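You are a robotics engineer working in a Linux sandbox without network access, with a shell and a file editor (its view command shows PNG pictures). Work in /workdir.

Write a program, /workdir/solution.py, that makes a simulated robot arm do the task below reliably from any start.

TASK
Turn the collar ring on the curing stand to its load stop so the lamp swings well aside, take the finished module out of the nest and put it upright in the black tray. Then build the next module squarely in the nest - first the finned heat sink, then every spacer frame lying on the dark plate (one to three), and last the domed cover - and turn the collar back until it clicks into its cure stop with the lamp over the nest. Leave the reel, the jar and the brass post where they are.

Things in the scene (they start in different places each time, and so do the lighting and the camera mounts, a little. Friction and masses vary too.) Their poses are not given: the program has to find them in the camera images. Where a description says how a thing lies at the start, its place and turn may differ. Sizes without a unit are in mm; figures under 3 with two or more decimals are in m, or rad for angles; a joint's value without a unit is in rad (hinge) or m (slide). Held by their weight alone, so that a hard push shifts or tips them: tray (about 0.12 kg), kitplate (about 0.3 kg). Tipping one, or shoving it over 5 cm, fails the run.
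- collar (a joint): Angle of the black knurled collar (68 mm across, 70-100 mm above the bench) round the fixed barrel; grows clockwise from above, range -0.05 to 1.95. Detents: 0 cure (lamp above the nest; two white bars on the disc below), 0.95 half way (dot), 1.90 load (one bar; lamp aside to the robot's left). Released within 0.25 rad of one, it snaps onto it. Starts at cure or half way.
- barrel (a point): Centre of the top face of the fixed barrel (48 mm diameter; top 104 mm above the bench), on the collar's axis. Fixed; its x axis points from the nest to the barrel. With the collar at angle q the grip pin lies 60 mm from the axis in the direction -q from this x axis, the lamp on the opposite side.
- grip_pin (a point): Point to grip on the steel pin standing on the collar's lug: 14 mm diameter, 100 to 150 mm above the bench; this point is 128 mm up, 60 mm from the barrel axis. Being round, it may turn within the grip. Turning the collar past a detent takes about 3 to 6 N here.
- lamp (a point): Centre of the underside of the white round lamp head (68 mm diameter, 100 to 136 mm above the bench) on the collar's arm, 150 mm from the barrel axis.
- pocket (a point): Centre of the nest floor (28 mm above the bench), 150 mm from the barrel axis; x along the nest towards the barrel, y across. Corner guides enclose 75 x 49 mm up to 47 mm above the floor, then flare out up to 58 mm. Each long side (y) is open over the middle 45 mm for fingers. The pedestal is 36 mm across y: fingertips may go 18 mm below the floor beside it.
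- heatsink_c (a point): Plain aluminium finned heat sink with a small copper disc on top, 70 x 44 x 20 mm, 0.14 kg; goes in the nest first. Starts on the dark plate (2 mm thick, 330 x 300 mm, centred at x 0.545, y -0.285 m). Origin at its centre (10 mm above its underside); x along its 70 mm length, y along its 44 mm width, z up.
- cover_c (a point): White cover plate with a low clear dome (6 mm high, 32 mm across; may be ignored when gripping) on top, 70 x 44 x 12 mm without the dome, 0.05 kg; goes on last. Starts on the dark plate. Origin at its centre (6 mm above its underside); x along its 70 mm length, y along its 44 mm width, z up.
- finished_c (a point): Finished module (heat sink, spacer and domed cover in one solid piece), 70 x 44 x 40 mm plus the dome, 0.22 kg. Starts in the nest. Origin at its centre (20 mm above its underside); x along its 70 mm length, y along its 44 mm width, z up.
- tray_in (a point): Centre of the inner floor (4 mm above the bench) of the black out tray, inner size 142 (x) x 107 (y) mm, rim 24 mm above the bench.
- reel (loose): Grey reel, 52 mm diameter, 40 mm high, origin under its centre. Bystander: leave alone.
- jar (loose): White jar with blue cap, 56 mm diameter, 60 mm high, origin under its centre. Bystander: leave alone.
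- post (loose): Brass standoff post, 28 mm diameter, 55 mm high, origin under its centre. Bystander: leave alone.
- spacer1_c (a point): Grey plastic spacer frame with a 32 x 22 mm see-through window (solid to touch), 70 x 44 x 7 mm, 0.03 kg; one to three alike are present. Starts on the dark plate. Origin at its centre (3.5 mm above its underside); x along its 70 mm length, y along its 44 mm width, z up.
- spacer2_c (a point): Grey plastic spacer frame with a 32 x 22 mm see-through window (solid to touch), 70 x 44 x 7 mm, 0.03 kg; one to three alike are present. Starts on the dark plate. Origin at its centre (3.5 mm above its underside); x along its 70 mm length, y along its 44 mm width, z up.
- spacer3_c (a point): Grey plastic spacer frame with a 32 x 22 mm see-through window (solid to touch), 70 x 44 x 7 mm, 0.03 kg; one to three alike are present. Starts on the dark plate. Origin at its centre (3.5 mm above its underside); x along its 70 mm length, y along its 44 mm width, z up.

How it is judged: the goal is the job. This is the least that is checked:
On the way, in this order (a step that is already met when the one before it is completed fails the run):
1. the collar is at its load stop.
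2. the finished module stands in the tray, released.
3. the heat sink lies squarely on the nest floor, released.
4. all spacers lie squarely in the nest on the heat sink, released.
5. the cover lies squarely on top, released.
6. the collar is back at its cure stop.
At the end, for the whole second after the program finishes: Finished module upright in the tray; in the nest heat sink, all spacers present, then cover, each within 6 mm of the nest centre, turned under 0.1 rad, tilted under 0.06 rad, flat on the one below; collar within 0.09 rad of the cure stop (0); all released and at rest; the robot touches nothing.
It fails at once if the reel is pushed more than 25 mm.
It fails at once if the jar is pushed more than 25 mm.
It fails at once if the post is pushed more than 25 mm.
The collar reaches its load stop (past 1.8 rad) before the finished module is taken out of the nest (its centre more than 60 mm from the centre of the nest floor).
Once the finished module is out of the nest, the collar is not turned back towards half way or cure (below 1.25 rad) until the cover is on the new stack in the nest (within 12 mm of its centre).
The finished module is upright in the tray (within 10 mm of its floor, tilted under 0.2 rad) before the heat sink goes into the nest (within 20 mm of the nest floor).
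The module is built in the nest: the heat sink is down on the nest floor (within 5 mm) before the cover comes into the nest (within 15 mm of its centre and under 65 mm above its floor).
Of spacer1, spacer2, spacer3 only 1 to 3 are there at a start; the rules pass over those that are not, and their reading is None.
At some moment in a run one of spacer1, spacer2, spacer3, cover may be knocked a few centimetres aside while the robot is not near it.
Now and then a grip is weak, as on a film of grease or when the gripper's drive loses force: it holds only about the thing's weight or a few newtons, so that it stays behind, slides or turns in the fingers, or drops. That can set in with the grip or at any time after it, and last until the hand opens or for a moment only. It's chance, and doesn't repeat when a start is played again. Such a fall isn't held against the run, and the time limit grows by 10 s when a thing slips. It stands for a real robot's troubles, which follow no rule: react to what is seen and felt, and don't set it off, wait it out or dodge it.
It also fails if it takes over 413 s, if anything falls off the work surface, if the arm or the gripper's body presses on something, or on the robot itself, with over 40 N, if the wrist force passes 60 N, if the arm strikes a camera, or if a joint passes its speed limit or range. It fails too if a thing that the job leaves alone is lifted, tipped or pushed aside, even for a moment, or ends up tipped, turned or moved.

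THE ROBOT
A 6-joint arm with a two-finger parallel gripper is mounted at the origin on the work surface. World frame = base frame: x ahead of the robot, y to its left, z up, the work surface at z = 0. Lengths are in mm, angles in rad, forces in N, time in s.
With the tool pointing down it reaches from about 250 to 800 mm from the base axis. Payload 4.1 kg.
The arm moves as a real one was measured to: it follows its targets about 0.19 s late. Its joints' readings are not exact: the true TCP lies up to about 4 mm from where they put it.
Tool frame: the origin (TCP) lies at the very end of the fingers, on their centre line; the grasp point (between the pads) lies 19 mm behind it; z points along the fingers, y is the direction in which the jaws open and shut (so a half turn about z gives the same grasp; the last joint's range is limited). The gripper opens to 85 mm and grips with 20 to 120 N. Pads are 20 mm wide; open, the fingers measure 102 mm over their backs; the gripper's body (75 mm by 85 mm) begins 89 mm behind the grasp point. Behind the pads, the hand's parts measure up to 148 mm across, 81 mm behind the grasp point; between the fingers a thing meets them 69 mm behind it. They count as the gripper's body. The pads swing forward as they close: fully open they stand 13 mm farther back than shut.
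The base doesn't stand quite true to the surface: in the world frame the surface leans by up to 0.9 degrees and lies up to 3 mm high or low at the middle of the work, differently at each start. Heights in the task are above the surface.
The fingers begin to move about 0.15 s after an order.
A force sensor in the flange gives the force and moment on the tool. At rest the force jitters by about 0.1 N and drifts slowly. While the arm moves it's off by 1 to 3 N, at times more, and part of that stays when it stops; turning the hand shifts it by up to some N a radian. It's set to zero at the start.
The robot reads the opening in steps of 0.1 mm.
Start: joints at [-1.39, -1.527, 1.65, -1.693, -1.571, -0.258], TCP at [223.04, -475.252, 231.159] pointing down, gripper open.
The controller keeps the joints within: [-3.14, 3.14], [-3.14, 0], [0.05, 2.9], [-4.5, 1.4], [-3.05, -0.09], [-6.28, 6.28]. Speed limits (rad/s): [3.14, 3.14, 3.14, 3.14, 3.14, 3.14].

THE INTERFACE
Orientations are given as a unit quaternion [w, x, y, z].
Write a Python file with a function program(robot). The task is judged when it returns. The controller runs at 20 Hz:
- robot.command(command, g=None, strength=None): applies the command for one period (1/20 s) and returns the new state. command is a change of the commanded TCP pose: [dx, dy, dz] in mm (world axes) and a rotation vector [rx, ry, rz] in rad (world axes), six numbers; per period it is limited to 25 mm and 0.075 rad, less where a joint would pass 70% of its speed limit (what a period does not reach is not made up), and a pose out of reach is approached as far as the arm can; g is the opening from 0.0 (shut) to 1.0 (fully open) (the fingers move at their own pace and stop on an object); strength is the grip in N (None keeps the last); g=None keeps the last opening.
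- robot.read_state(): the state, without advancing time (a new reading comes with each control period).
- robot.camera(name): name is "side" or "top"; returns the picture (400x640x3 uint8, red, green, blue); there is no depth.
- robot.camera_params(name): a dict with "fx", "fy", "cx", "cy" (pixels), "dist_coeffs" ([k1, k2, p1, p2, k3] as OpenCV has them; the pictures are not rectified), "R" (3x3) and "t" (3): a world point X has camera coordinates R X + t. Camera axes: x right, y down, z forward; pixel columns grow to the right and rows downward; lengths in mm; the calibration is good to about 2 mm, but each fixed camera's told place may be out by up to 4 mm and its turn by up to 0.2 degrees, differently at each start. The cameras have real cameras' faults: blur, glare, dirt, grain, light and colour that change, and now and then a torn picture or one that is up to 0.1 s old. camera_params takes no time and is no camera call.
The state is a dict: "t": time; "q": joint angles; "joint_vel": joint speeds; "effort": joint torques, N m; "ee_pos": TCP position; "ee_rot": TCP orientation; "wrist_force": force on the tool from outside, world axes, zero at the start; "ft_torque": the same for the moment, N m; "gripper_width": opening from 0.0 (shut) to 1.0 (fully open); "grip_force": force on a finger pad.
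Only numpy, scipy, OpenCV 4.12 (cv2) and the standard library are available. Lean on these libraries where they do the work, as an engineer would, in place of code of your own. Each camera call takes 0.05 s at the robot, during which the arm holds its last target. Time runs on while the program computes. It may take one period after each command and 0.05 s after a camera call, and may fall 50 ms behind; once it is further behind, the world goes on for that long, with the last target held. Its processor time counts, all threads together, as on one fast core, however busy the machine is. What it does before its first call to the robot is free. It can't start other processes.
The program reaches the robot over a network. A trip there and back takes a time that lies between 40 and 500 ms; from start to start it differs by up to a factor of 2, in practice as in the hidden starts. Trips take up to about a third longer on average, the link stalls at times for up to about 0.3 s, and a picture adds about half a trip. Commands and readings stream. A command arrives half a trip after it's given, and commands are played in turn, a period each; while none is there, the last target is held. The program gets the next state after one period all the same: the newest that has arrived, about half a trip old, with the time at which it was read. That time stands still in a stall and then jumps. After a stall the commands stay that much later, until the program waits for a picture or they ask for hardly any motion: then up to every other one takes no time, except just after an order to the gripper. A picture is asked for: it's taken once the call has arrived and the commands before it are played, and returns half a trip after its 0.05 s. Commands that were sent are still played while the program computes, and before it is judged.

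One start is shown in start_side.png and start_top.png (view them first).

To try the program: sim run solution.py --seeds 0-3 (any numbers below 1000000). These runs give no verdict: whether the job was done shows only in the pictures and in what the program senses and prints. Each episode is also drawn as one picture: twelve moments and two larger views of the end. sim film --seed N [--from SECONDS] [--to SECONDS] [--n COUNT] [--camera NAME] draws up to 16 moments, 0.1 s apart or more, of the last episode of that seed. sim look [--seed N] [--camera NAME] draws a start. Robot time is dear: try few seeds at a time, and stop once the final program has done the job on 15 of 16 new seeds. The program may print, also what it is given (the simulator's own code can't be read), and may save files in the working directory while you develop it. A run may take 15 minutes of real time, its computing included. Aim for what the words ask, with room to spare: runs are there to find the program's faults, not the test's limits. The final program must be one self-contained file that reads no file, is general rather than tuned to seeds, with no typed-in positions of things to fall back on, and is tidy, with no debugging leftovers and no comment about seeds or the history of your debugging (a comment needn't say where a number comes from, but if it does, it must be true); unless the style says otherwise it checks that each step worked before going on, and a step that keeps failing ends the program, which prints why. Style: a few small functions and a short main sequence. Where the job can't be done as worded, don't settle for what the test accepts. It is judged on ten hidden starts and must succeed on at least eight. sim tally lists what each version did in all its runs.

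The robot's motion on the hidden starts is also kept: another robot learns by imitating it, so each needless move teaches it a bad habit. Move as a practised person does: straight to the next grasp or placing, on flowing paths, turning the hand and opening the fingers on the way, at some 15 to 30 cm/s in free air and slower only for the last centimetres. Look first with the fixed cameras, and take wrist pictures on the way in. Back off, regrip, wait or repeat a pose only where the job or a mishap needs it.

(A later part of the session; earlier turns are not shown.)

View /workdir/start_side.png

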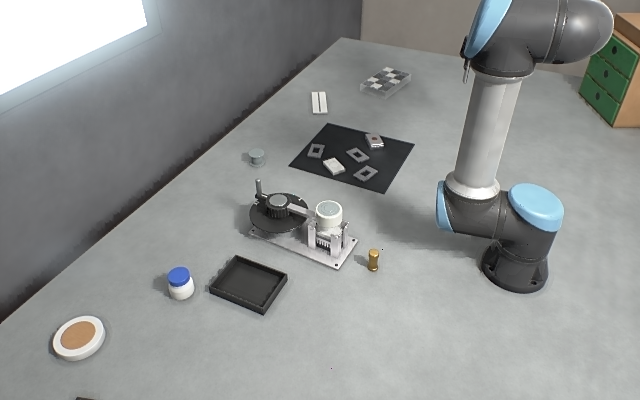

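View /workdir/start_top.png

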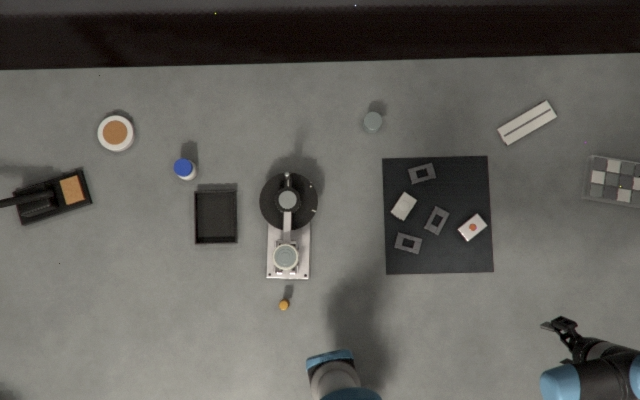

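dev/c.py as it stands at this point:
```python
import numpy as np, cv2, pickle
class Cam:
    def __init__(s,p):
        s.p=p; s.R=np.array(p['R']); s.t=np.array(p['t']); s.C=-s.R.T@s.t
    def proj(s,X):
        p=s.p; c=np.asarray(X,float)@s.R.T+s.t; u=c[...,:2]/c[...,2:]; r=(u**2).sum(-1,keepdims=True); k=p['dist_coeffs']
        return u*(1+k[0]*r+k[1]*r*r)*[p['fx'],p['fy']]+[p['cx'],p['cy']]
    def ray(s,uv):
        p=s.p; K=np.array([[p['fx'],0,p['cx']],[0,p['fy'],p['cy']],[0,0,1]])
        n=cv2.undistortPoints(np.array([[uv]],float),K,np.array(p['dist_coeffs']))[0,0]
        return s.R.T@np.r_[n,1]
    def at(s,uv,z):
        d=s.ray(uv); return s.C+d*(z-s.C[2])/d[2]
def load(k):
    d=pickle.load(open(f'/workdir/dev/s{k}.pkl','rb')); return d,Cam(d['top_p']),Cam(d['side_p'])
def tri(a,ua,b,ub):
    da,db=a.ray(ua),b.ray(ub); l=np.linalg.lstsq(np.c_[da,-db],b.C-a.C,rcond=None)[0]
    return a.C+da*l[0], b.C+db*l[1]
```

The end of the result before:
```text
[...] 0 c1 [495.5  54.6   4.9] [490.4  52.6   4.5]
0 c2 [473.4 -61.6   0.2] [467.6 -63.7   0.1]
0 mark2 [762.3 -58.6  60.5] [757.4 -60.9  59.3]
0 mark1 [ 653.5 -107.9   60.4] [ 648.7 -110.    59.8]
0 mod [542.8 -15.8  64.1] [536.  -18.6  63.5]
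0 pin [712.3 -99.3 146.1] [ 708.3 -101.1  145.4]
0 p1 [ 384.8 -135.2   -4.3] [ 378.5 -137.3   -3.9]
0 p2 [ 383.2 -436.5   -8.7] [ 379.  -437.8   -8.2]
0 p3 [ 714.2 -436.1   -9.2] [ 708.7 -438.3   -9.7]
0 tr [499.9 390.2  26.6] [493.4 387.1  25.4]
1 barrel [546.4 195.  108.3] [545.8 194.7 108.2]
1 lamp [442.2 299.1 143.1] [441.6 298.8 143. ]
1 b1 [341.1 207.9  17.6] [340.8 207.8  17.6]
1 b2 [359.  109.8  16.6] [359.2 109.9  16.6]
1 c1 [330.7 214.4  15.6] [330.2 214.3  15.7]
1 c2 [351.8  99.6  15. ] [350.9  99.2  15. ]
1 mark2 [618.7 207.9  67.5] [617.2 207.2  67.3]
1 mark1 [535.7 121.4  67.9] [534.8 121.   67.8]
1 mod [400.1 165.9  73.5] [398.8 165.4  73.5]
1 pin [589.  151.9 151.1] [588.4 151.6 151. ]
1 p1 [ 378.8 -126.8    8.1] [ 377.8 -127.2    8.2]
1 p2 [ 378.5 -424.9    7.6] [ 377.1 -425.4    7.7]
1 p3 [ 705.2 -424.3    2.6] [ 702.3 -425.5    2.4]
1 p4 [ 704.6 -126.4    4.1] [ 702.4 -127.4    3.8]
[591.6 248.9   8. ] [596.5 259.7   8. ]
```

```bash
cd /workdir; cat > dev/o.py <<'E'
from c import *
def ortho(cam,img,c,yaw,z,box,res=0.4):
    xs=np.arange(box[0],box[1],res); ys=np.arange(box[3],box[2],-res)
    X,Y=np.meshgrid(xs,ys); cs,sn=np.cos(yaw),np.sin(yaw)
    P=np.dstack([c[0]+cs*X-sn*Y,c[1]+sn*X+cs*Y,0*X+z]); uv=cam.proj(P).astype(np.float32)
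    return cv2.remap(img,uv[...,0],uv[...,1],cv2.INTER_CUBIC)[...,::-1].copy()
d,a,b=load(1)
o=[]
for z in (86+7,60+7):
    row=[]
    for cam,n in ((a,'top'),(b,'side')):
        im=ortho(cam,d[n],(546.2,195),0.1805,z,(-230,100,-90,90))
        f=lambda x,y:(int((x+230)/.4),int((90-y)/.4))
        cv2.rectangle(im,f(-187.5,24.5),f(-112.5,-24.5),(0,0,255),1)
        cv2.circle(im,f(0,0),int(78/.4),(0,255,0),1)
        row.append(im)
    o.append(np.hstack(row))
cv2.imwrite('o.png',np.vstack(o))
E
cd dev; python3 o.py
```

View /workdir/dev/o.png

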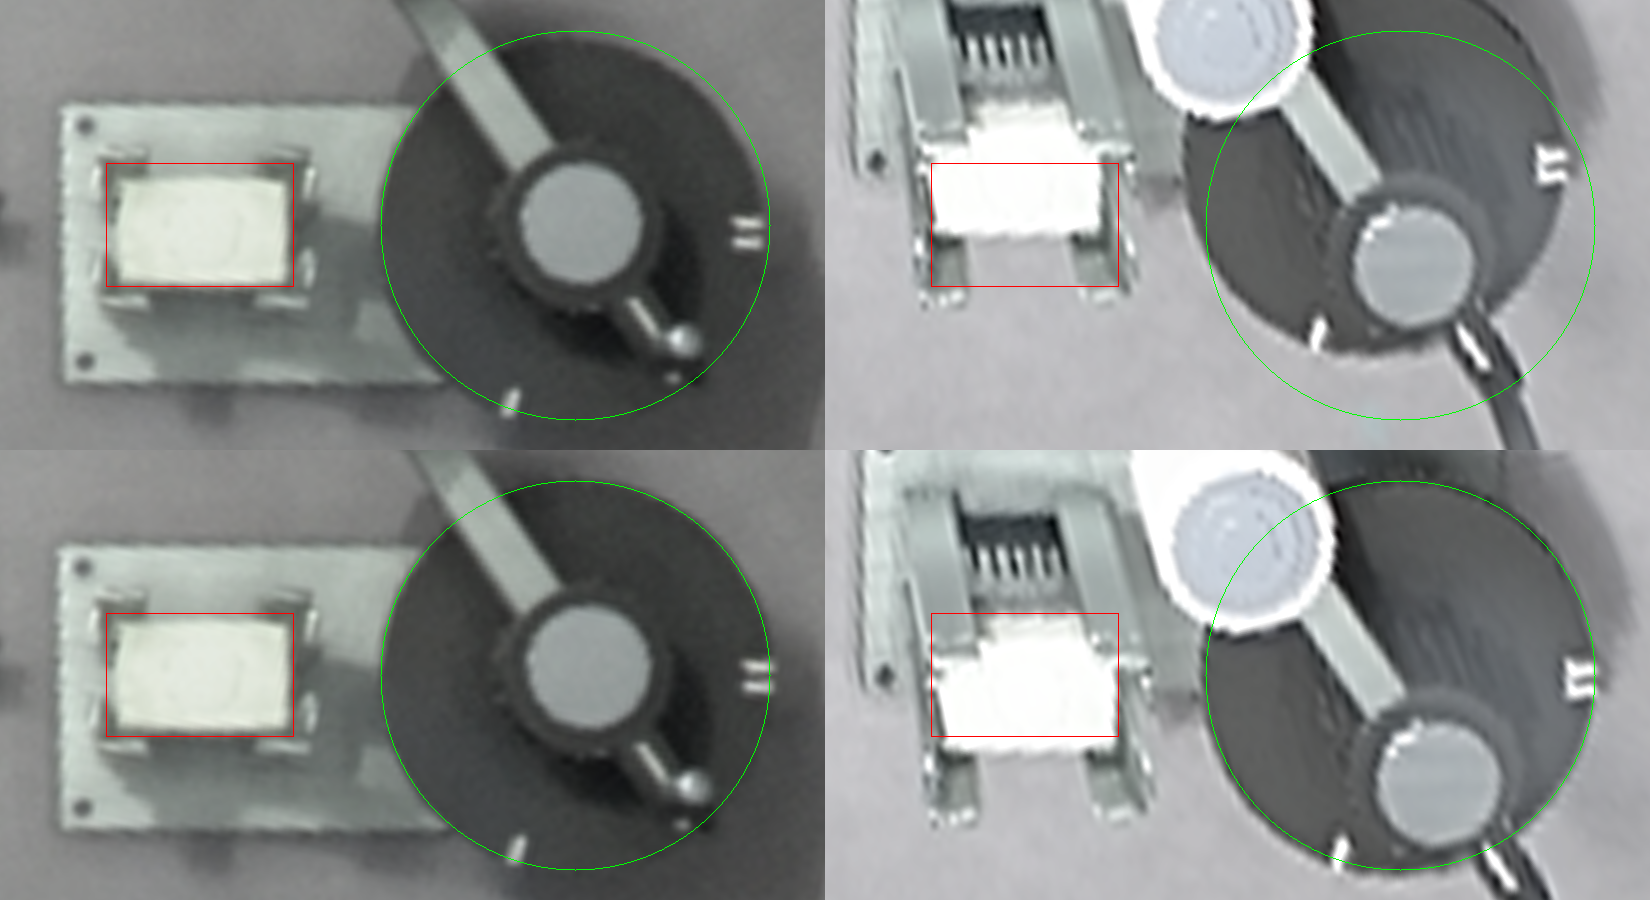

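```bash
cd /workdir; cat > dev/vision.py <<'E'
"""Curing stand: swap the finished module for a new stack and swing the lamp back over it.

Two fixed cameras find everything by fitting edge models.  Poses are (x, y, yaw) in the bench
frame (z = 0 on the work surface); touch and a look at the first placed piece tie that frame
to the arm.  Lengths are in mm.
"""
from collections import namedtuple

import cv2
import numpy as np
from scipy.optimize import least_squares
from scipy.spatial.transform import Rotation

cv2.setNumThreads(1)

# ---------------------------------------------------------------- the things
PART_LENGTH, PART_WIDTH = 70.0, 44.0
HEIGHT = {"module": 40.0, "heat sink": 20.0, "spacer": 7.0, "cover": 12.0}
PLATE_SIZE, PLATE_TOP = (330.0, 300.0), 2.0
TRAY_FLOOR, TRAY_RIM = 4.0, 24.0
NEST_OFFSET, NEST_FLOOR, NEST_TOP = 150.0, 28.0, 86.0
PIN_RADIUS, PIN_TOP = 60.0, 150.0
CURE, HALF_WAY, LOAD = 0.0, 0.95, 1.90
WORK_AREA = (250.0, 820.0, -520.0, 560.0)  # x and y limits of the bench that is searched


def wrap(angle, period=2 * np.pi):
    return (angle + period / 2) % period - period / 2


def heading(angle):
    return np.array([np.cos(angle), np.sin(angle)])


def turn(angle):
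    c, s = np.cos(angle), np.sin(angle)
    return np.array([[c, -s, 0.0], [s, c, 0.0], [0.0, 0.0, 1.0]])


# ---------------------------------------------------------------- edge models
# A model is an array [n, 2, 3]: points on the edges of a thing, and the edge's direction there.
def line(a, b, z, step=5.0):
    a, b = np.array([*a, z], float), np.array([*b, z], float)
    length = np.linalg.norm(b - a)
    points = np.linspace(a, b, max(int(length / step), 2) + 2)[1:-1]
    return np.stack([points, np.broadcast_to((b - a) / length, points.shape)], 1)


def rectangle(length, width, z, step=5.0):
    corners = np.array([[1, 1], [-1, 1], [-1, -1], [1, -1]]) * [length / 2, width / 2]
    return np.vstack([line(corners[i - 1], corners[i], z, step) for i in range(4)])


def circle(radius, z, centre=(0.0, 0.0), step=5.0):
    a = np.linspace(0, 2 * np.pi, max(int(np.pi * radius / step), 4) * 2, endpoint=False)
    c, s = np.cos(a), np.sin(a)
    return np.stack([np.c_[centre[0] + radius * c, centre[1] + radius * s, z + 0 * a],
                     np.c_[-s, c, 0 * a]], 1)


def placed(model, pose, z=0.0):
    out = model @ turn(pose[2]).T
    out[:, 0] += [pose[0], pose[1], z]
    return out


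BARREL = circle(24, 104, step=4)
DISC = circle(79, 60, step=10)
BOLTS = np.vstack([circle(4, 10, (-200, y)) for y in (-50, 50)])
BASE = np.vstack([line((-209, -59), (-209, 59), 8), line((-209, 59), (-70, 59), 8, 8),
                  line((-209, -59), (-70, -59), 8, 8)])
LAMP = np.vstack([circle(r, 136, (-NEST_OFFSET, 0)) for r in (34, 29)])
PLATE = rectangle(*PLATE_SIZE, PLATE_TOP, step=12)
TRAY = rectangle(148, 113, TRAY_RIM)


def part_model(kind):
    top = HEIGHT[kind]
    outline = rectangle(PART_LENGTH, PART_WIDTH, top, step=4)
    if kind == "spacer":
        return np.vstack([outline, rectangle(32, 22, top, step=4)])
    if kind == "heat sink":
        return np.vstack([outline, circle(9.5, top)])
    return outline


def stand_model(collar):
    return np.vstack([BARREL, DISC, BOLTS, BASE, placed(LAMP, (0, 0, -collar))])


# ---------------------------------------------------------------- cameras
class Camera:
    """A pinhole camera with radial distortion; R and t map bench points into it."""

    def __init__(self, params, R=None, t=None):
        self.params = params
        self.R = np.array(params["R"]) if R is None else R
        self.t = np.array(params["t"]) if t is None else t
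        self.centre = -self.R.T @ self.t

    def project(self, points):
        p = self.params
        c = points @ self.R.T + self.t
        u = c[..., :2] / c[..., 2:]
        r2 = (u * u).sum(-1, keepdims=True)
        k1, k2, _, _, k3 = p["dist_coeffs"]
        return u * (1 + r2 * (k1 + r2 * (k2 + r2 * k3))) * [p["fx"], p["fy"]] + [p["cx"], p["cy"]]

    def project_edges(self, model):
        """Pixel positions and unit normals of a model's edge points."""
        uv = self.project(model[..., 0, :])
        along = self.project(model[..., 0, :] + model[..., 1, :]) - uv
        along /= np.linalg.norm(along, axis=-1, keepdims=True)
        return uv, along[..., ::-1] * [1, -1]

    def moved(self, rotvec, shift):
        R = self.R @ Rotation.from_rotvec(rotvec).as_matrix()
        return Camera(self.params, R, -R @ (self.centre + shift))

    def seen_from(self, R, origin):
        """The same camera for points given in the frame (R, origin)."""
        return Camera(self.params, self.R @ R, self.t + self.R @ origin)


def sample(image, uv):
    uv = np.asarray(uv, np.float32)
    flat = uv.reshape(-1, uv.shape[-2], 2)
    out = cv2.remap(image, flat, None, cv2.INTER_LINEAR, borderMode=cv2.BORDER_REPLICATE)
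    return out.reshape(uv.shape[:-1] + image.shape[2:])


class View:
    """One picture, with gradients scaled so that the picture's own grain is about 1."""

    def __init__(self, camera, image):
        self.camera = camera
        self.colour = image.astype(np.float32)
        self.grey = cv2.GaussianBlur(self.colour.mean(2), (0, 0), 0.6)
        gradient = np.dstack([cv2.Scharr(self.grey, -1, 1, 0), cv2.Scharr(self.grey, -1, 0, 1)])
        grain = 2.5 * np.median(np.linalg.norm(gradient[::3, ::3], axis=2)) + 20
        self.gradient = gradient / np.float32(grain)

    def edge_field(self, gradient):
        """Edge direction as a doubled angle, so that light-on-dark equals dark-on-light."""
        gx, gy = gradient[..., 0], gradient[..., 1]
        return np.stack([gx * gx - gy * gy, 2 * gx * gy], -1) / (gx * gx + gy * gy + 1)[..., None]

    def support(self, model, shift=0.0):
        """How well the picture shows the model's edges: 1 fully, 0 not at all."""
        uv, n = self.camera.project_edges(model)
        g = sample(self.gradient, uv + shift)
        across, along = (g * n).sum(-1), g[..., 0] * n[..., 1] - g[..., 1] * n[..., 0]
        return ((across ** 2 - along ** 2) / (across ** 2 + along ** 2 + 1)).mean(-1)

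    def edges_near(self, model, reach, shift=0.0):
        """For each model point the strongest edge within reach pixels: place, normal, weight."""
        uv, n = self.camera.project_edges(model)
        uv = uv + shift
        steps = np.arange(-reach, reach + 0.01, 0.25)
        g = sample(self.gradient, uv[:, None] + steps[:, None] * n[:, None])
        across = np.abs((g * n[:, None]).sum(-1))
        best = (across * np.exp(-0.5 * (steps / reach) ** 2)).argmax(1)
        rows = np.arange(len(uv))
        near = np.abs(steps - steps[best, None]) <= 1.0
        peak = np.where(near, across, 0).max(1)
        mass = np.where(near, np.maximum(across - 0.6 * peak[:, None], 0), 0) + 1e-9
        offset = (mass * steps).sum(1) / mass.sum(1)
        weight = peak ** 2 / ((g[rows, best] ** 2).sum(-1).clip(peak ** 2) + 1)
        weight *= np.abs(offset) < reach - 0.3
        return uv + offset[:, None] * n, n, weight

    def score_maps(self, model, area, yaws, pitch=2.0):
        """support() of a flat model at every place in the area, for each yaw."""
        margin = int(np.abs(np.linalg.norm(model[:, 0, :2], axis=1)).max() / pitch) + 2
        xs, ys = (np.arange(-margin, int((hi - lo) / pitch) + margin + 1) * pitch + lo
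                  for lo, hi in (area[:2], area[2:]))
        grid = np.dstack([*np.meshgrid(xs, ys, indexing="ij"), np.full((len(xs), len(ys)), model[0, 0, 2])])
        uv = self.camera.project(grid)
        g = sample(self.gradient, uv)
        du = np.stack([(g * np.gradient(uv, axis=k)).sum(-1) for k in (0, 1)], -1)
        du *= np.linalg.norm(g, axis=-1, keepdims=True) / (np.linalg.norm(du, axis=-1, keepdims=True) + 1e-6)
        field = self.edge_field(du).astype(np.float32)
        maps = []
        for yaw in yaws:
            m = placed(model, (0, 0, yaw))
            i, j = np.round(m[:, 0, :2] / pitch).astype(int).T + margin
            tx, ty = m[:, 1, 0], m[:, 1, 1]
            template = np.zeros((2 * margin + 1, 2 * margin + 1, 2), np.float32)
            np.add.at(template, (i, j), np.c_[ty * ty - tx * tx, -2 * tx * ty] / len(m))
            maps.append(cv2.matchTemplate(field, template, cv2.TM_CCORR))
        return np.array(maps)


def search(views, models, area, yaws, count=1, z=0.0, pitch=2.0):
    """The best poses of a thing, given as one or more flat models, at least 40 mm apart."""
    maps = sum(v.score_maps(placed(m, (0, 0, 0), z), area, yaws, pitch) for v in views for m in models)
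    score, best_yaw = maps.max(0), maps.argmax(0)
    poses = []
    for _ in range(count):
        i, j = np.unravel_index(score.argmax(), score.shape)
        poses.append(np.array([area[0] + i * pitch, area[2] + j * pitch, yaws[best_yaw[i, j]]]))
        cv2.circle(score, (int(j), int(i)), int(40 / pitch), -9, -1)
    return poses


def edge_errors(camera, model, edges):
    uv, normal, weight = edges
    return ((camera.project(model[:, 0]) - uv) * normal).sum(1) * weight


def refine(views, model, pose, z=0.0):
    """Sub-pixel fit of a model's pose to the edges near it."""
    for reach in (2.0, 1.5):
        edges = [v.edges_near(placed(model, pose, z), reach) for v in views]

        def errors(p, start=pose):
            at = placed(model, p, z)
            return np.concatenate([edge_errors(v.camera, at, e) for v, e in zip(views, edges)]
                                  + [(p - start) * [0.01, 0.01, 0.3]])
        pose = least_squares(errors, pose, loss="cauchy", f_scale=0.3, x_scale=[1, 1, 0.03],
                             ftol=1e-3, max_nfev=10).x
    return pose


def around(pose, radius):
    return (pose[0] - radius, pose[0] + radius, pose[1] - radius, pose[1] + radius)


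# ---------------------------------------------------------------- finding the things
def find_stand(top):
    """Pose of the barrel and the collar's angle, from the top view."""
    found = []
    for x, y, _ in search([top], [BARREL, DISC], WORK_AREA, [0.0], count=3):
        for collar in (CURE, HALF_WAY, LOAD):
            poses = [np.array([x, y, yaw]) for yaw in np.arange(-np.pi, np.pi, 0.015)]
            model = stand_model(collar)
            support = top.support(np.array([placed(model[::2], p) for p in poses]))
            found.append((support.max(), poses[support.argmax()], collar))
    _, pose, collar = max(found, key=lambda f: f[0])
    return refine([top], stand_model(collar), pose), collar


def find_plate(top):
    pose, = search([top], [PLATE], WORK_AREA, np.arange(-0.1, 0.101, 0.025), pitch=3.0)
    return refine([top], PLATE, pose)


def align_cameras(views, stand, collar, plate):
    """Fit both cameras' small errors and the bench's lean to the stand and the plate.

    Leaves the views' cameras in the bench frame; returns that frame and the two poses in it.
    """
    told = [v.camera for v in views]
    middle = np.array([*(stand[:2] + plate[:2]) / 2, 0.0])
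    spread = np.array(([0.0015] * 3 + [2.0] * 3) * 2 + [0.008, 0.008, 2.0] + [20.0, 20.0, 0.1] * 2)
    shape = stand_model(collar)

    def unpack(u):
        p = u * spread
        lean = Rotation.from_rotvec([p[12], p[13], 0]).as_matrix()
        origin = middle - lean @ middle + [0, 0, p[14]]
        cameras = [c.moved(e[:3], e[3:]).seen_from(lean, origin) for c, e in zip(told, (p[:6], p[6:12]))]
        poses = stand + p[15:18], plate + p[18:]
        return cameras, (lean, origin), poses, [placed(shape, poses[0]), placed(PLATE, poses[1])]

    def errors(u):
        cameras, _, _, models = unpack(u)
        pixels = np.concatenate([edge_errors(c, m, e) for c, pair in zip(cameras, edges)
                                 for m, e in zip(models, pair)])
        return np.r_[np.arcsinh(pixels / 0.2) * 0.4, u]

    u = np.zeros(len(spread))
    shifts = np.mgrid[-8:8.1:0.5, -8:8.1:0.5].reshape(2, -1).T[:, None]
    for reach in (2.0, 1.5, 1.5):
        models = unpack(u)[3]
        edges = [[v.edges_near(m, reach, shifts[v.support(m, shifts).argmax()] if reach == 2.0 else 0.0)
                  for m in models] for v in views]
        u = least_squares(errors, u, method="lm", ftol=1e-3, max_nfev=150).x
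        cameras, frame, poses, _ = unpack(u)
        for view, camera in zip(views, cameras):
            view.camera = camera
    return frame, *poses


def find_tray(views):
    pose, = search(views, [TRAY], WORK_AREA, np.arange(-np.pi / 2, np.pi / 2, 0.08), pitch=3.0)
    return refine(views, TRAY, pose)
E
cat > dev/t1.py <<'E'
import sys,time,pickle
from vision import *
np.set_printoptions(precision=2,suppress=True,linewidth=200)
def draw(v,models,box,s=3):
    im=cv2.resize(v.colour.astype(np.uint8)[box[1]:box[3],box[0]:box[2],::-1],None,fx=s,fy=s,interpolation=cv2.INTER_CUBIC)
    for m in models:
        for u in v.camera.project(m[:,0]):
            p=((u-box[:2]+.5)*s-.5); cv2.circle(im,(int(p[0]*8),int(p[1]*8)),4,(0,0,255),-1,cv2.LINE_AA,3)
    return im
def views(k):
    d=pickle.load(open(f'/workdir/dev/s{k}.pkl','rb'))
    return [View(Camera(d[n+'_p']),d[n]) for n in ('top','side')]
if __name__=='__main__':
  out=[]
  for k in range(16):
    t=[time.process_time()]
    V=views(k); c0=[v.camera for v in V]
    st,q=find_stand(V[0]); t.append(time.process_time()); pl=find_plate(V[0]); t.append(time.process_time())
    fr,st2,pl2=align_cameras(V,st,q,pl); t.append(time.process_time())
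    tr=find_tray(V); t.append(time.process_time())
    print(k,st,q,st2-st,'plate',pl,pl2[:2],'lean',np.degrees(Rotation.from_matrix(fr[0]).as_rotvec())[:2],'tray',tr,np.diff(t))
    print('    ',np.array([[v.support(m) for m in [placed(x,st2) for x in (BARREL,DISC,BOLTS,BASE,placed(LAMP,(0,0,-q)))]+[placed(PLATE,pl2),placed(TRAY,tr)]] for v in V]).ravel())
    M=[placed(stand_model(q),st2),placed(PLATE,pl2),placed(TRAY,tr)]
    out.append(np.hstack([draw(V[0],M,(150,110,510,330),2),draw(V[1],M,(160,110,440,330),2)]))
  for i in range(4): cv2.imwrite(f'o{i}.png',np.vstack(out[i*4:i*4+4]))
E
cd dev; OMP_NUM_THREADS=1 python3 t1.py
```

```text
0 [689.64 -44.1   -0.2 ] 0.95 [-3.69  1.44  0.  ] plate [ 547.95 -283.39   -0.  ] [ 544.99 -282.29] lean [0.6  0.23] tray [558.23 325.41  -0.15] [0.42 0.22 0.08 2.2 ]
     [0.98 0.64 0.95 0.97 0.8  0.97 0.51 0.56 0.5  0.84 0.67 0.75 0.82 0.75]
1 [547.26 194.85   0.18] 0.95 [ 1.65 -3.81  0.  ] plate [ 541.72 -276.25    0.  ] [ 543.38 -279.85] lean [-0.11  0.75] tray [477.32 377.79   0.01] [0.6  0.4  0.1  2.36]
     [0.99 0.48 0.92 0.96 0.9  0.96 0.6  0.97 0.5  0.88 0.61 0.78 0.99 0.94]
2 [585.57 -46.48  -0.17] 0.0 [0.5  3.26 0.01] plate [ 550.21 -283.5    -0.  ] [ 550.97 -283.67] lean [ 0.89 -0.48] tray [396.71 209.71  -0.11] [0.4  0.28 0.12 2.67]
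     [0.97 0.57 0.9  0.83 0.78 0.91 0.67 0.8  0.46 0.84 0.55 0.74 0.75 0.84]
3 [624.8  -23.87   0.03] 0.95 [ 0.56  1.12 -0.  ] plate [ 545.78 -287.61   -0.  ] [ 544.66 -286.94] lean [ 0.11 -0.95] tray [559.64 231.77  -0.  ] [0.46 0.3  0.09 2.27]
     [0.99 0.77 0.92 0.86 0.9  0.98 0.72 0.78 0.53 0.86 0.49 0.85 0.8  0.65]
4 [587.59 153.43  -0.17] 0.0 [-0.48  1.08 -0.  ] plate [ 541.26 -285.63   -0.  ] [ 542.64 -283.92] lean [-0.06  0.45] tray [431.39 372.37  -0.01] [0.4  0.39 0.19 3.26]
     [0.99 0.71 0.93 0.93 0.82 0.98 0.9  0.9  0.51 0.82 0.6  0.7  0.93 0.74]
5 [635.53  10.76  -0.1 ] 0.95 [0.55 0.53 0.01] plate [ 542.52 -282.88   -0.01] [ 544.22 -284.64] lean [0.85 0.11] tray [536.88 306.29  -0.09] [0.52 0.3  0.15 2.94]
     [0.98 0.65 0.83 0.93 0.84 0.99 0.74 0.65 0.61 0.85 0.53 0.66 0.95 0.77]
6 [604.02  36.33  -0.05] 0.95 [ 0.21  2.93 -0.  ] plate [ 544.56 -287.71    0.  ] [ 545.33 -283.5 ] lean [0.01 0.7 ] tray [437.59 342.82   0.1 ] [0.69 0.49 0.18 3.4 ]
     [0.98 0.64 0.89 0.94 0.76 0.95 0.69 0.94 0.58 0.79 0.58 0.88 0.96 0.92]
7 [587.95  31.48  -0.11] 0.95 [1.66 2.34 0.  ] plate [ 544.56 -285.74    0.  ] [ 546.04 -285.01] lean [ 0.57 -0.4 ] tray [483.16 341.84  -0.07] [0.5  0.35 0.19 3.17]
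     [0.99 0.67 0.96 0.92 0.92 0.99 0.59 0.84 0.62 0.8  0.56 0.62 0.93 0.94]
8 [589.18 128.8    0.11] 0.95 [-2.7 -0.5  0. ] plate [ 545.05 -286.4    -0.  ] [ 543.38 -286.81] lean [-0.04  0.33] tray [519.98 350.34  -0.07] [0.64 0.39 0.2  2.48]
     [0.99 0.71 0.97 0.96 0.85 0.98 0.92 0.97 0.52 0.78 0.56 0.75 0.95 0.85]
9 [592.36  60.61   0.11] 0.95 [-2.26  0.85  0.  ] plate [ 549.28 -283.8     0.  ] [ 548.26 -282.55] lean [-0.16  0.39] tray [481.99 283.94  -0.13] [0.51 0.3  0.25 3.08]
     [0.98 0.64 0.92 0.87 0.8  0.95 0.65 0.89 0.5  0.83 0.62 0.79 0.99 0.75]
10 [618.09  79.63  -0.62] 0.0 [-1.14  1.8   0.  ] plate [ 543.65 -284.45   -0.  ] [ 543.75 -282.77] lean [0.28 0.45] tray [562.16 376.99  -0.05] [0.6  0.5  0.17 3.14]
     [ 0.99  0.67  0.34 -0.01  0.96  0.97  0.66  0.77  0.47  0.45  0.05  0.83  0.99  0.59]
11 [583.77 -52.54  -0.18] 0.95 [ 3.6  1.2 -0. ] plate [ 540.95 -285.59    0.  ] [ 544.31 -283.65] lean [-0.19 -0.3 ] tray [394.15 218.03   0.01] [0.48 0.31 0.16 2.69]
     [0.99 0.46 0.92 0.9  0.91 0.9  0.89 0.96 0.45 0.67 0.49 0.77 0.77 0.81]
12 [662.02 187.15  -0.13] 0.95 [-0.6   0.95 -0.  ] plate [ 546.07 -282.98    0.  ] [ 544.83 -279.29] lean [-0.49 -0.8 ] tray [355.52 369.47   0.02] [0.4  0.28 0.14 2.82]
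     [0.99 0.61 0.89 0.95 0.83 0.98 0.94 0.99 0.73 0.88 0.69 0.78 0.98 0.95]
13 [635.3  113.64  -0.1 ] 0.95 [-3.17  0.34  0.  ] plate [ 547.68 -284.33    0.  ] [ 545.18 -284.14] lean [0.31 0.55] tray [359.07 439.27   0.08] [0.53 0.43 0.28 2.77]
     [0.98 0.61 0.85 0.93 0.77 0.94 0.85 0.98 0.57 0.83 0.58 0.79 0.98 0.82]
14 [535.16 194.39   0.15] 0.0 [ 1.74 -0.72 -0.01] plate [ 543.7  -282.92   -0.  ] [ 544.49 -280.71] lean [-0.31 -0.41] tray [499.59 395.03  -0.13] [0.56 0.34 0.13 2.48]
     [0.99 0.71 0.91 0.85 0.88 0.97 0.77 0.97 0.39 0.89 0.51 0.88 0.98 0.96]
15 [577.17 146.48  -0.19] 0.0 [-2.01  2.34  0.  ] plate [ 540.25 -279.7     0.01] [ 541.06 -278.55] lean [ 0.73 -0.02] tray [338.57 329.24   0.09] [0.41 0.37 0.24 3.05]
     [0.99 0.61 0.95 0.92 0.8  0.86 0.78 0.98 0.46 0.79 0.79 0.77 0.92 0.96]
```

```bash
cd /workdir/dev; python3 - <<'E'
s=open('vision.py').read()
a=s.index('    def edge_field(self'); b=s.index('    def support(')
s=s[:a]+s[b:]
a=s.index('    def score_maps('); b=s.index('def edge_errors')
s=s[:a]+'''    def edge_field(self, xs, ys, z):
        """Edges on a level plane as doubled angles, so that light-on-dark equals dark-on-light."""
        uv = self.camera.project(np.dstack([*np.meshgrid(xs, ys, indexing="ij"), np.full((len(xs), len(ys)), z)]))
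        g = sample(self.gradient, uv)
        gx, gy = ((g * np.gradient(uv, axis=k)).sum(-1) for k in (0, 1))
        strength = (g * g).sum(-1)
        return (gx + 1j * gy) ** 2 / (gx * gx + gy * gy + 1e-9) * strength / (strength + 1)


def search(views, models, area, yaws, count=1, z=0.0, pitch=2.0):
    """The best poses of a thing, given as one or more flat models, at least 40 mm apart."""
    margin = int(max(np.linalg.norm(m[:, 0, :2], axis=1).max() for m in models) / pitch) + 2
    size = [int((hi - lo) / pitch) + 1 for lo, hi in (area[:2], area[2:])]
    xs, ys = (lo + (np.arange(fft.next_fast_len(n + 2 * margin)) - margin) * pitch
              for lo, n in zip(area[::2], size))
    spectra = [fft.fft2(sum(v.edge_field(xs, ys, z + m[0, 0, 2]) for v in views).astype(np.complex64))
               for m in models]
    maps = []
    for yaw in yaws:
        total = 0
        for model, spectrum in zip(models, spectra):
            m = placed(model, (0, 0, yaw))
            template = np.zeros_like(spectrum)
            np.add.at(template, tuple(np.round(m[:, 0, :2] / pitch).astype(int).T + margin),
                      -(m[:, 1, 0] + 1j * m[:, 1, 1]) ** 2 / len(m))
            total = total + spectrum * fft.fft2(template).conj()
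        maps.append(fft.ifft2(total).real[:size[0], :size[1]])
    score, best_yaw = np.max(maps, 0), np.argmax(maps, 0)
    poses = []
    for _ in range(count):
        i, j = np.unravel_index(score.argmax(), score.shape)
        poses.append(np.array([area[0] + i * pitch, area[2] + j * pitch, yaws[best_yaw[i, j]]]))
        cv2.circle(score, (int(j), int(i)), int(40 / pitch), -9, -1)
    return poses


'''+s[b:]
s=s.replace("from scipy.optimize","from scipy import fft\nfrom scipy.optimize")
a=s.index('def find_stand'); b=s.index('def find_plate')
s=s[:a]+'''def best_turn(views, model, centre, angles):
    """The angle about the centre at which the model fits best, and its support."""
    turned = np.array([placed(model, (*centre[:2], a)) for a in angles])
    support = np.mean([v.support(turned) for v in views], 0)
    return angles[support.argmax()], support.max()


def find_collar(views, stand):
    angle, _ = best_turn(views, LAMP, stand, stand[2] - np.arange(-0.1, 2.0, 0.007))
    return stand[2] - angle


def find_stand(top):
    found = []
    for pose in search([top], [BARREL, DISC], WORK_AREA, [0.0], count=2):
        pose[2], support = best_turn([top], np.vstack([BASE, BOLTS]), pose, np.arange(-np.pi, np.pi, 0.012))
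        found.append((support + top.support(placed(BARREL, pose)), pose))
    return refine([top], STAND, max(found, key=lambda f: f[0])[1])


'''+s[b:]
s=s.replace('''def stand_model(collar):
    return np.vstack([BARREL, DISC, BOLTS, BASE, placed(LAMP, (0, 0, -collar))])


''','')
s=s.replace("LAMP = np","STAND = np.vstack([BARREL, DISC, BOLTS, BASE])\nLAMP = np")
s=s.replace("[20.0, 20.0, 0.1] * 2)\n    shape = stand_model(collar)","[20.0, 20.0, 0.1] * 2 + [0.05])")
s=s.replace("plate + p[18:]\n","plate + p[18:21]\n        shape = np.vstack([STAND, placed(LAMP, (0, 0, -collar - p[21]))])\n")
s=s.replace("np.arange(-0.1, 0.101, 0.025), pitch=3.0","np.arange(-0.09, 0.1, 0.03), pitch=4.0")
open('vision.py','w').write(s)
s=open('t1.py').read()
s=s.replace("st,q=find_stand(V[0]);","st=find_stand(V[0]); q=find_collar(V[:1],st);").replace("placed(stand_model(q),st2)","placed(STAND,st2),placed(placed(LAMP,(0,0,-q)),st2)").replace("    tr=find_tray","    q=find_collar(V,st2)\n    tr=find_tray").replace("print(k,st,q,","print(k,st,round(q,3),")
open('t1.py','w').write(s)
E
OMP_NUM_THREADS=1 python3 t1.py
```

View /workdir/dev/o2.png

```text
0 [689.52 -43.96  -0.2 ] 0.971 [-3.26  0.57  0.  ] plate [ 547.95 -283.38   -0.  ] [ 545.22 -283.49] lean [0.52 0.07] tray [559.14 324.42  -0.15] [0.36 0.04 0.22 0.44]
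     [0.99 0.65 0.97 0.97 0.85 0.97 0.51 0.59 0.49 0.86 0.67 0.71 0.82 0.75]
1 [547.07 195.01   0.18] 0.95 [ 1.87 -4.28  0.  ] plate [ 541.73 -276.25    0.  ] [ 543.46 -280.38] lean [-0.12  0.65] tray [477.08 377.38   0.01] [0.24 0.05 0.22 0.35]
     [0.99 0.48 0.95 0.96 0.94 0.96 0.62 0.97 0.49 0.88 0.61 0.77 0.99 0.94]
2 [585.62 -46.45  -0.17] -0.009 [0.75 2.95 0.01] plate [ 550.22 -283.47   -0.  ] [ 551.22 -283.35] lean [ 0.72 -0.39] tray [397.07 208.54  -0.11] [0.22 0.03 0.27 0.22]
     [0.97 0.58 0.83 0.85 0.85 0.9  0.69 0.81 0.42 0.77 0.61 0.74 0.74 0.81]
3 [625.38 -24.04   0.03] 0.957 [ 0.1   1.42 -0.  ] plate [ 545.77 -287.65   -0.  ] [ 544.72 -286.56] lean [ 0.07 -0.88] tray [559.76 232.19  -0.  ] [0.2  0.04 0.2  0.33]
     [0.99 0.77 0.88 0.86 0.89 0.98 0.72 0.78 0.52 0.85 0.51 0.89 0.81 0.72]
4 [587.57 153.45  -0.17] -0.002 [-0.14  0.48  0.  ] plate [ 541.26 -285.64   -0.  ] [ 542.9  -284.41] lean [-0.13  0.44] tray [431.69 371.88  -0.01] [0.16 0.04 0.14 0.23]
     [0.99 0.71 0.95 0.93 0.81 0.98 0.9  0.9  0.51 0.82 0.6  0.71 0.94 0.74]
5 [635.44  10.89  -0.1 ] 0.964 [0.78 0.04 0.01] plate [ 542.5  -282.83   -0.01] [ 544.33 -285.44] lean [ 0.83 -0.05] tray [537.08 305.68  -0.08] [0.19 0.04 0.11 0.27]
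     [0.99 0.62 0.92 0.93 0.97 0.99 0.75 0.68 0.6  0.87 0.53 0.62 0.96 0.78]
6 [603.72  36.53  -0.05] 0.971 [ 0.64  2.52 -0.  ] plate [ 544.58 -287.72    0.  ] [ 545.39 -284.11] lean [0.03 0.51] tray [437.77 342.46   0.1 ] [0.16 0.04 0.11 0.49]
     [0.98 0.62 0.91 0.94 0.87 0.95 0.7  0.94 0.58 0.79 0.58 0.82 0.96 0.92]
7 [588.04  31.4   -0.11] 0.929 [1.6  2.54 0.  ] plate [ 544.56 -285.73    0.  ] [ 546.05 -284.77] lean [ 0.55 -0.36] tray [483.17 341.92  -0.07] [0.19 0.04 0.15 0.19]
     [0.99 0.67 0.96 0.92 0.81 0.99 0.6  0.83 0.62 0.79 0.57 0.8  0.93 0.94]
8 [589.24 128.81   0.11] 0.936 [-2.35 -0.74 -0.  ] plate [ 545.08 -286.4    -0.  ] [ 543.64 -286.72] lean [-0.11  0.42] tray [520.38 350.18  -0.07] [0.21 0.05 0.16 0.19]
     [0.99 0.72 0.97 0.97 0.93 0.98 0.92 0.97 0.54 0.81 0.56 0.79 0.95 0.84]
9 [592.38  60.59   0.11] 0.95 [-2.18  0.82  0.  ] plate [ 549.28 -283.79    0.  ] [ 548.33 -282.37] lean [-0.22  0.47] tray [482.13 283.9   -0.13] [0.23 0.05 0.19 0.27]
     [0.98 0.64 0.88 0.88 0.82 0.95 0.65 0.9  0.5  0.8  0.62 0.8  0.99 0.75]
10 [617.63  79.88  -0.15] 0.481 [-1.12  2.05  0.  ] plate [ 543.66 -284.45   -0.  ] [ 543.68 -282.48] lean [0.29 0.58] tray [561.8  377.22  -0.05] [0.22 0.06 0.21 0.29]
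     [0.99 0.63 0.94 0.77 0.96 0.97 0.66 0.78 0.54 0.9  0.61 0.83 0.99 0.59]
11 [583.88 -52.66  -0.19] 0.971 [ 3.52  1.39 -0.  ] plate [ 540.95 -285.59    0.  ] [ 544.34 -283.48] lean [-0.19 -0.27] tray [394.2  218.13   0.01] [0.23 0.05 0.21 0.22]
     [0.99 0.46 0.92 0.9  0.85 0.9  0.89 0.96 0.45 0.67 0.49 0.89 0.77 0.82]
12 [662.12 187.15  -0.13] 0.929 [-0.85  1.21 -0.  ] plate [ 545.25 -283.62   -0.01] [ 544.72 -278.92] lean [-0.47 -0.71] tray [355.42 369.92   0.02] [0.21 0.05 0.24 0.24]
     [0.99 0.6  0.89 0.95 0.86 0.98 0.94 0.99 0.74 0.88 0.69 0.83 0.98 0.94]
13 [635.21 113.79  -0.1 ] 0.978 [-2.84 -0.28  0.  ] plate [ 547.66 -284.33    0.  ] [ 545.35 -284.86] lean [0.27 0.46] tray [361.36 438.87   0.08] [0.21 0.05 0.2  0.31]
     [0.98 0.61 0.9  0.93 0.79 0.94 0.87 0.98 0.59 0.84 0.58 0.84 0.98 0.89]
14 [535.17 194.41   0.15] -0.023 [ 2.4  -1.53 -0.01] plate [ 543.53 -282.04    0.  ] [ 544.97 -281.44] lean [-0.42 -0.39] tray [500.27 394.74  -0.13] [0.32 0.09 0.2  0.31]
     [0.98 0.7  0.9  0.85 0.93 0.97 0.76 0.97 0.37 0.9  0.5  0.9  0.98 0.97]
15 [577.15 146.47  -0.19] -0.016 [-1.12  1.19  0.  ] plate [ 543.06 -279.78    0.01] [ 541.64 -279.75] lean [ 0.62 -0.11] tray [339.32 328.3    0.1 ] [0.26 0.07 0.21 0.23]
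     [0.99 0.61 0.92 0.92 0.91 0.87 0.77 0.98 0.46 0.87 0.77 0.75 0.92 0.96]
```

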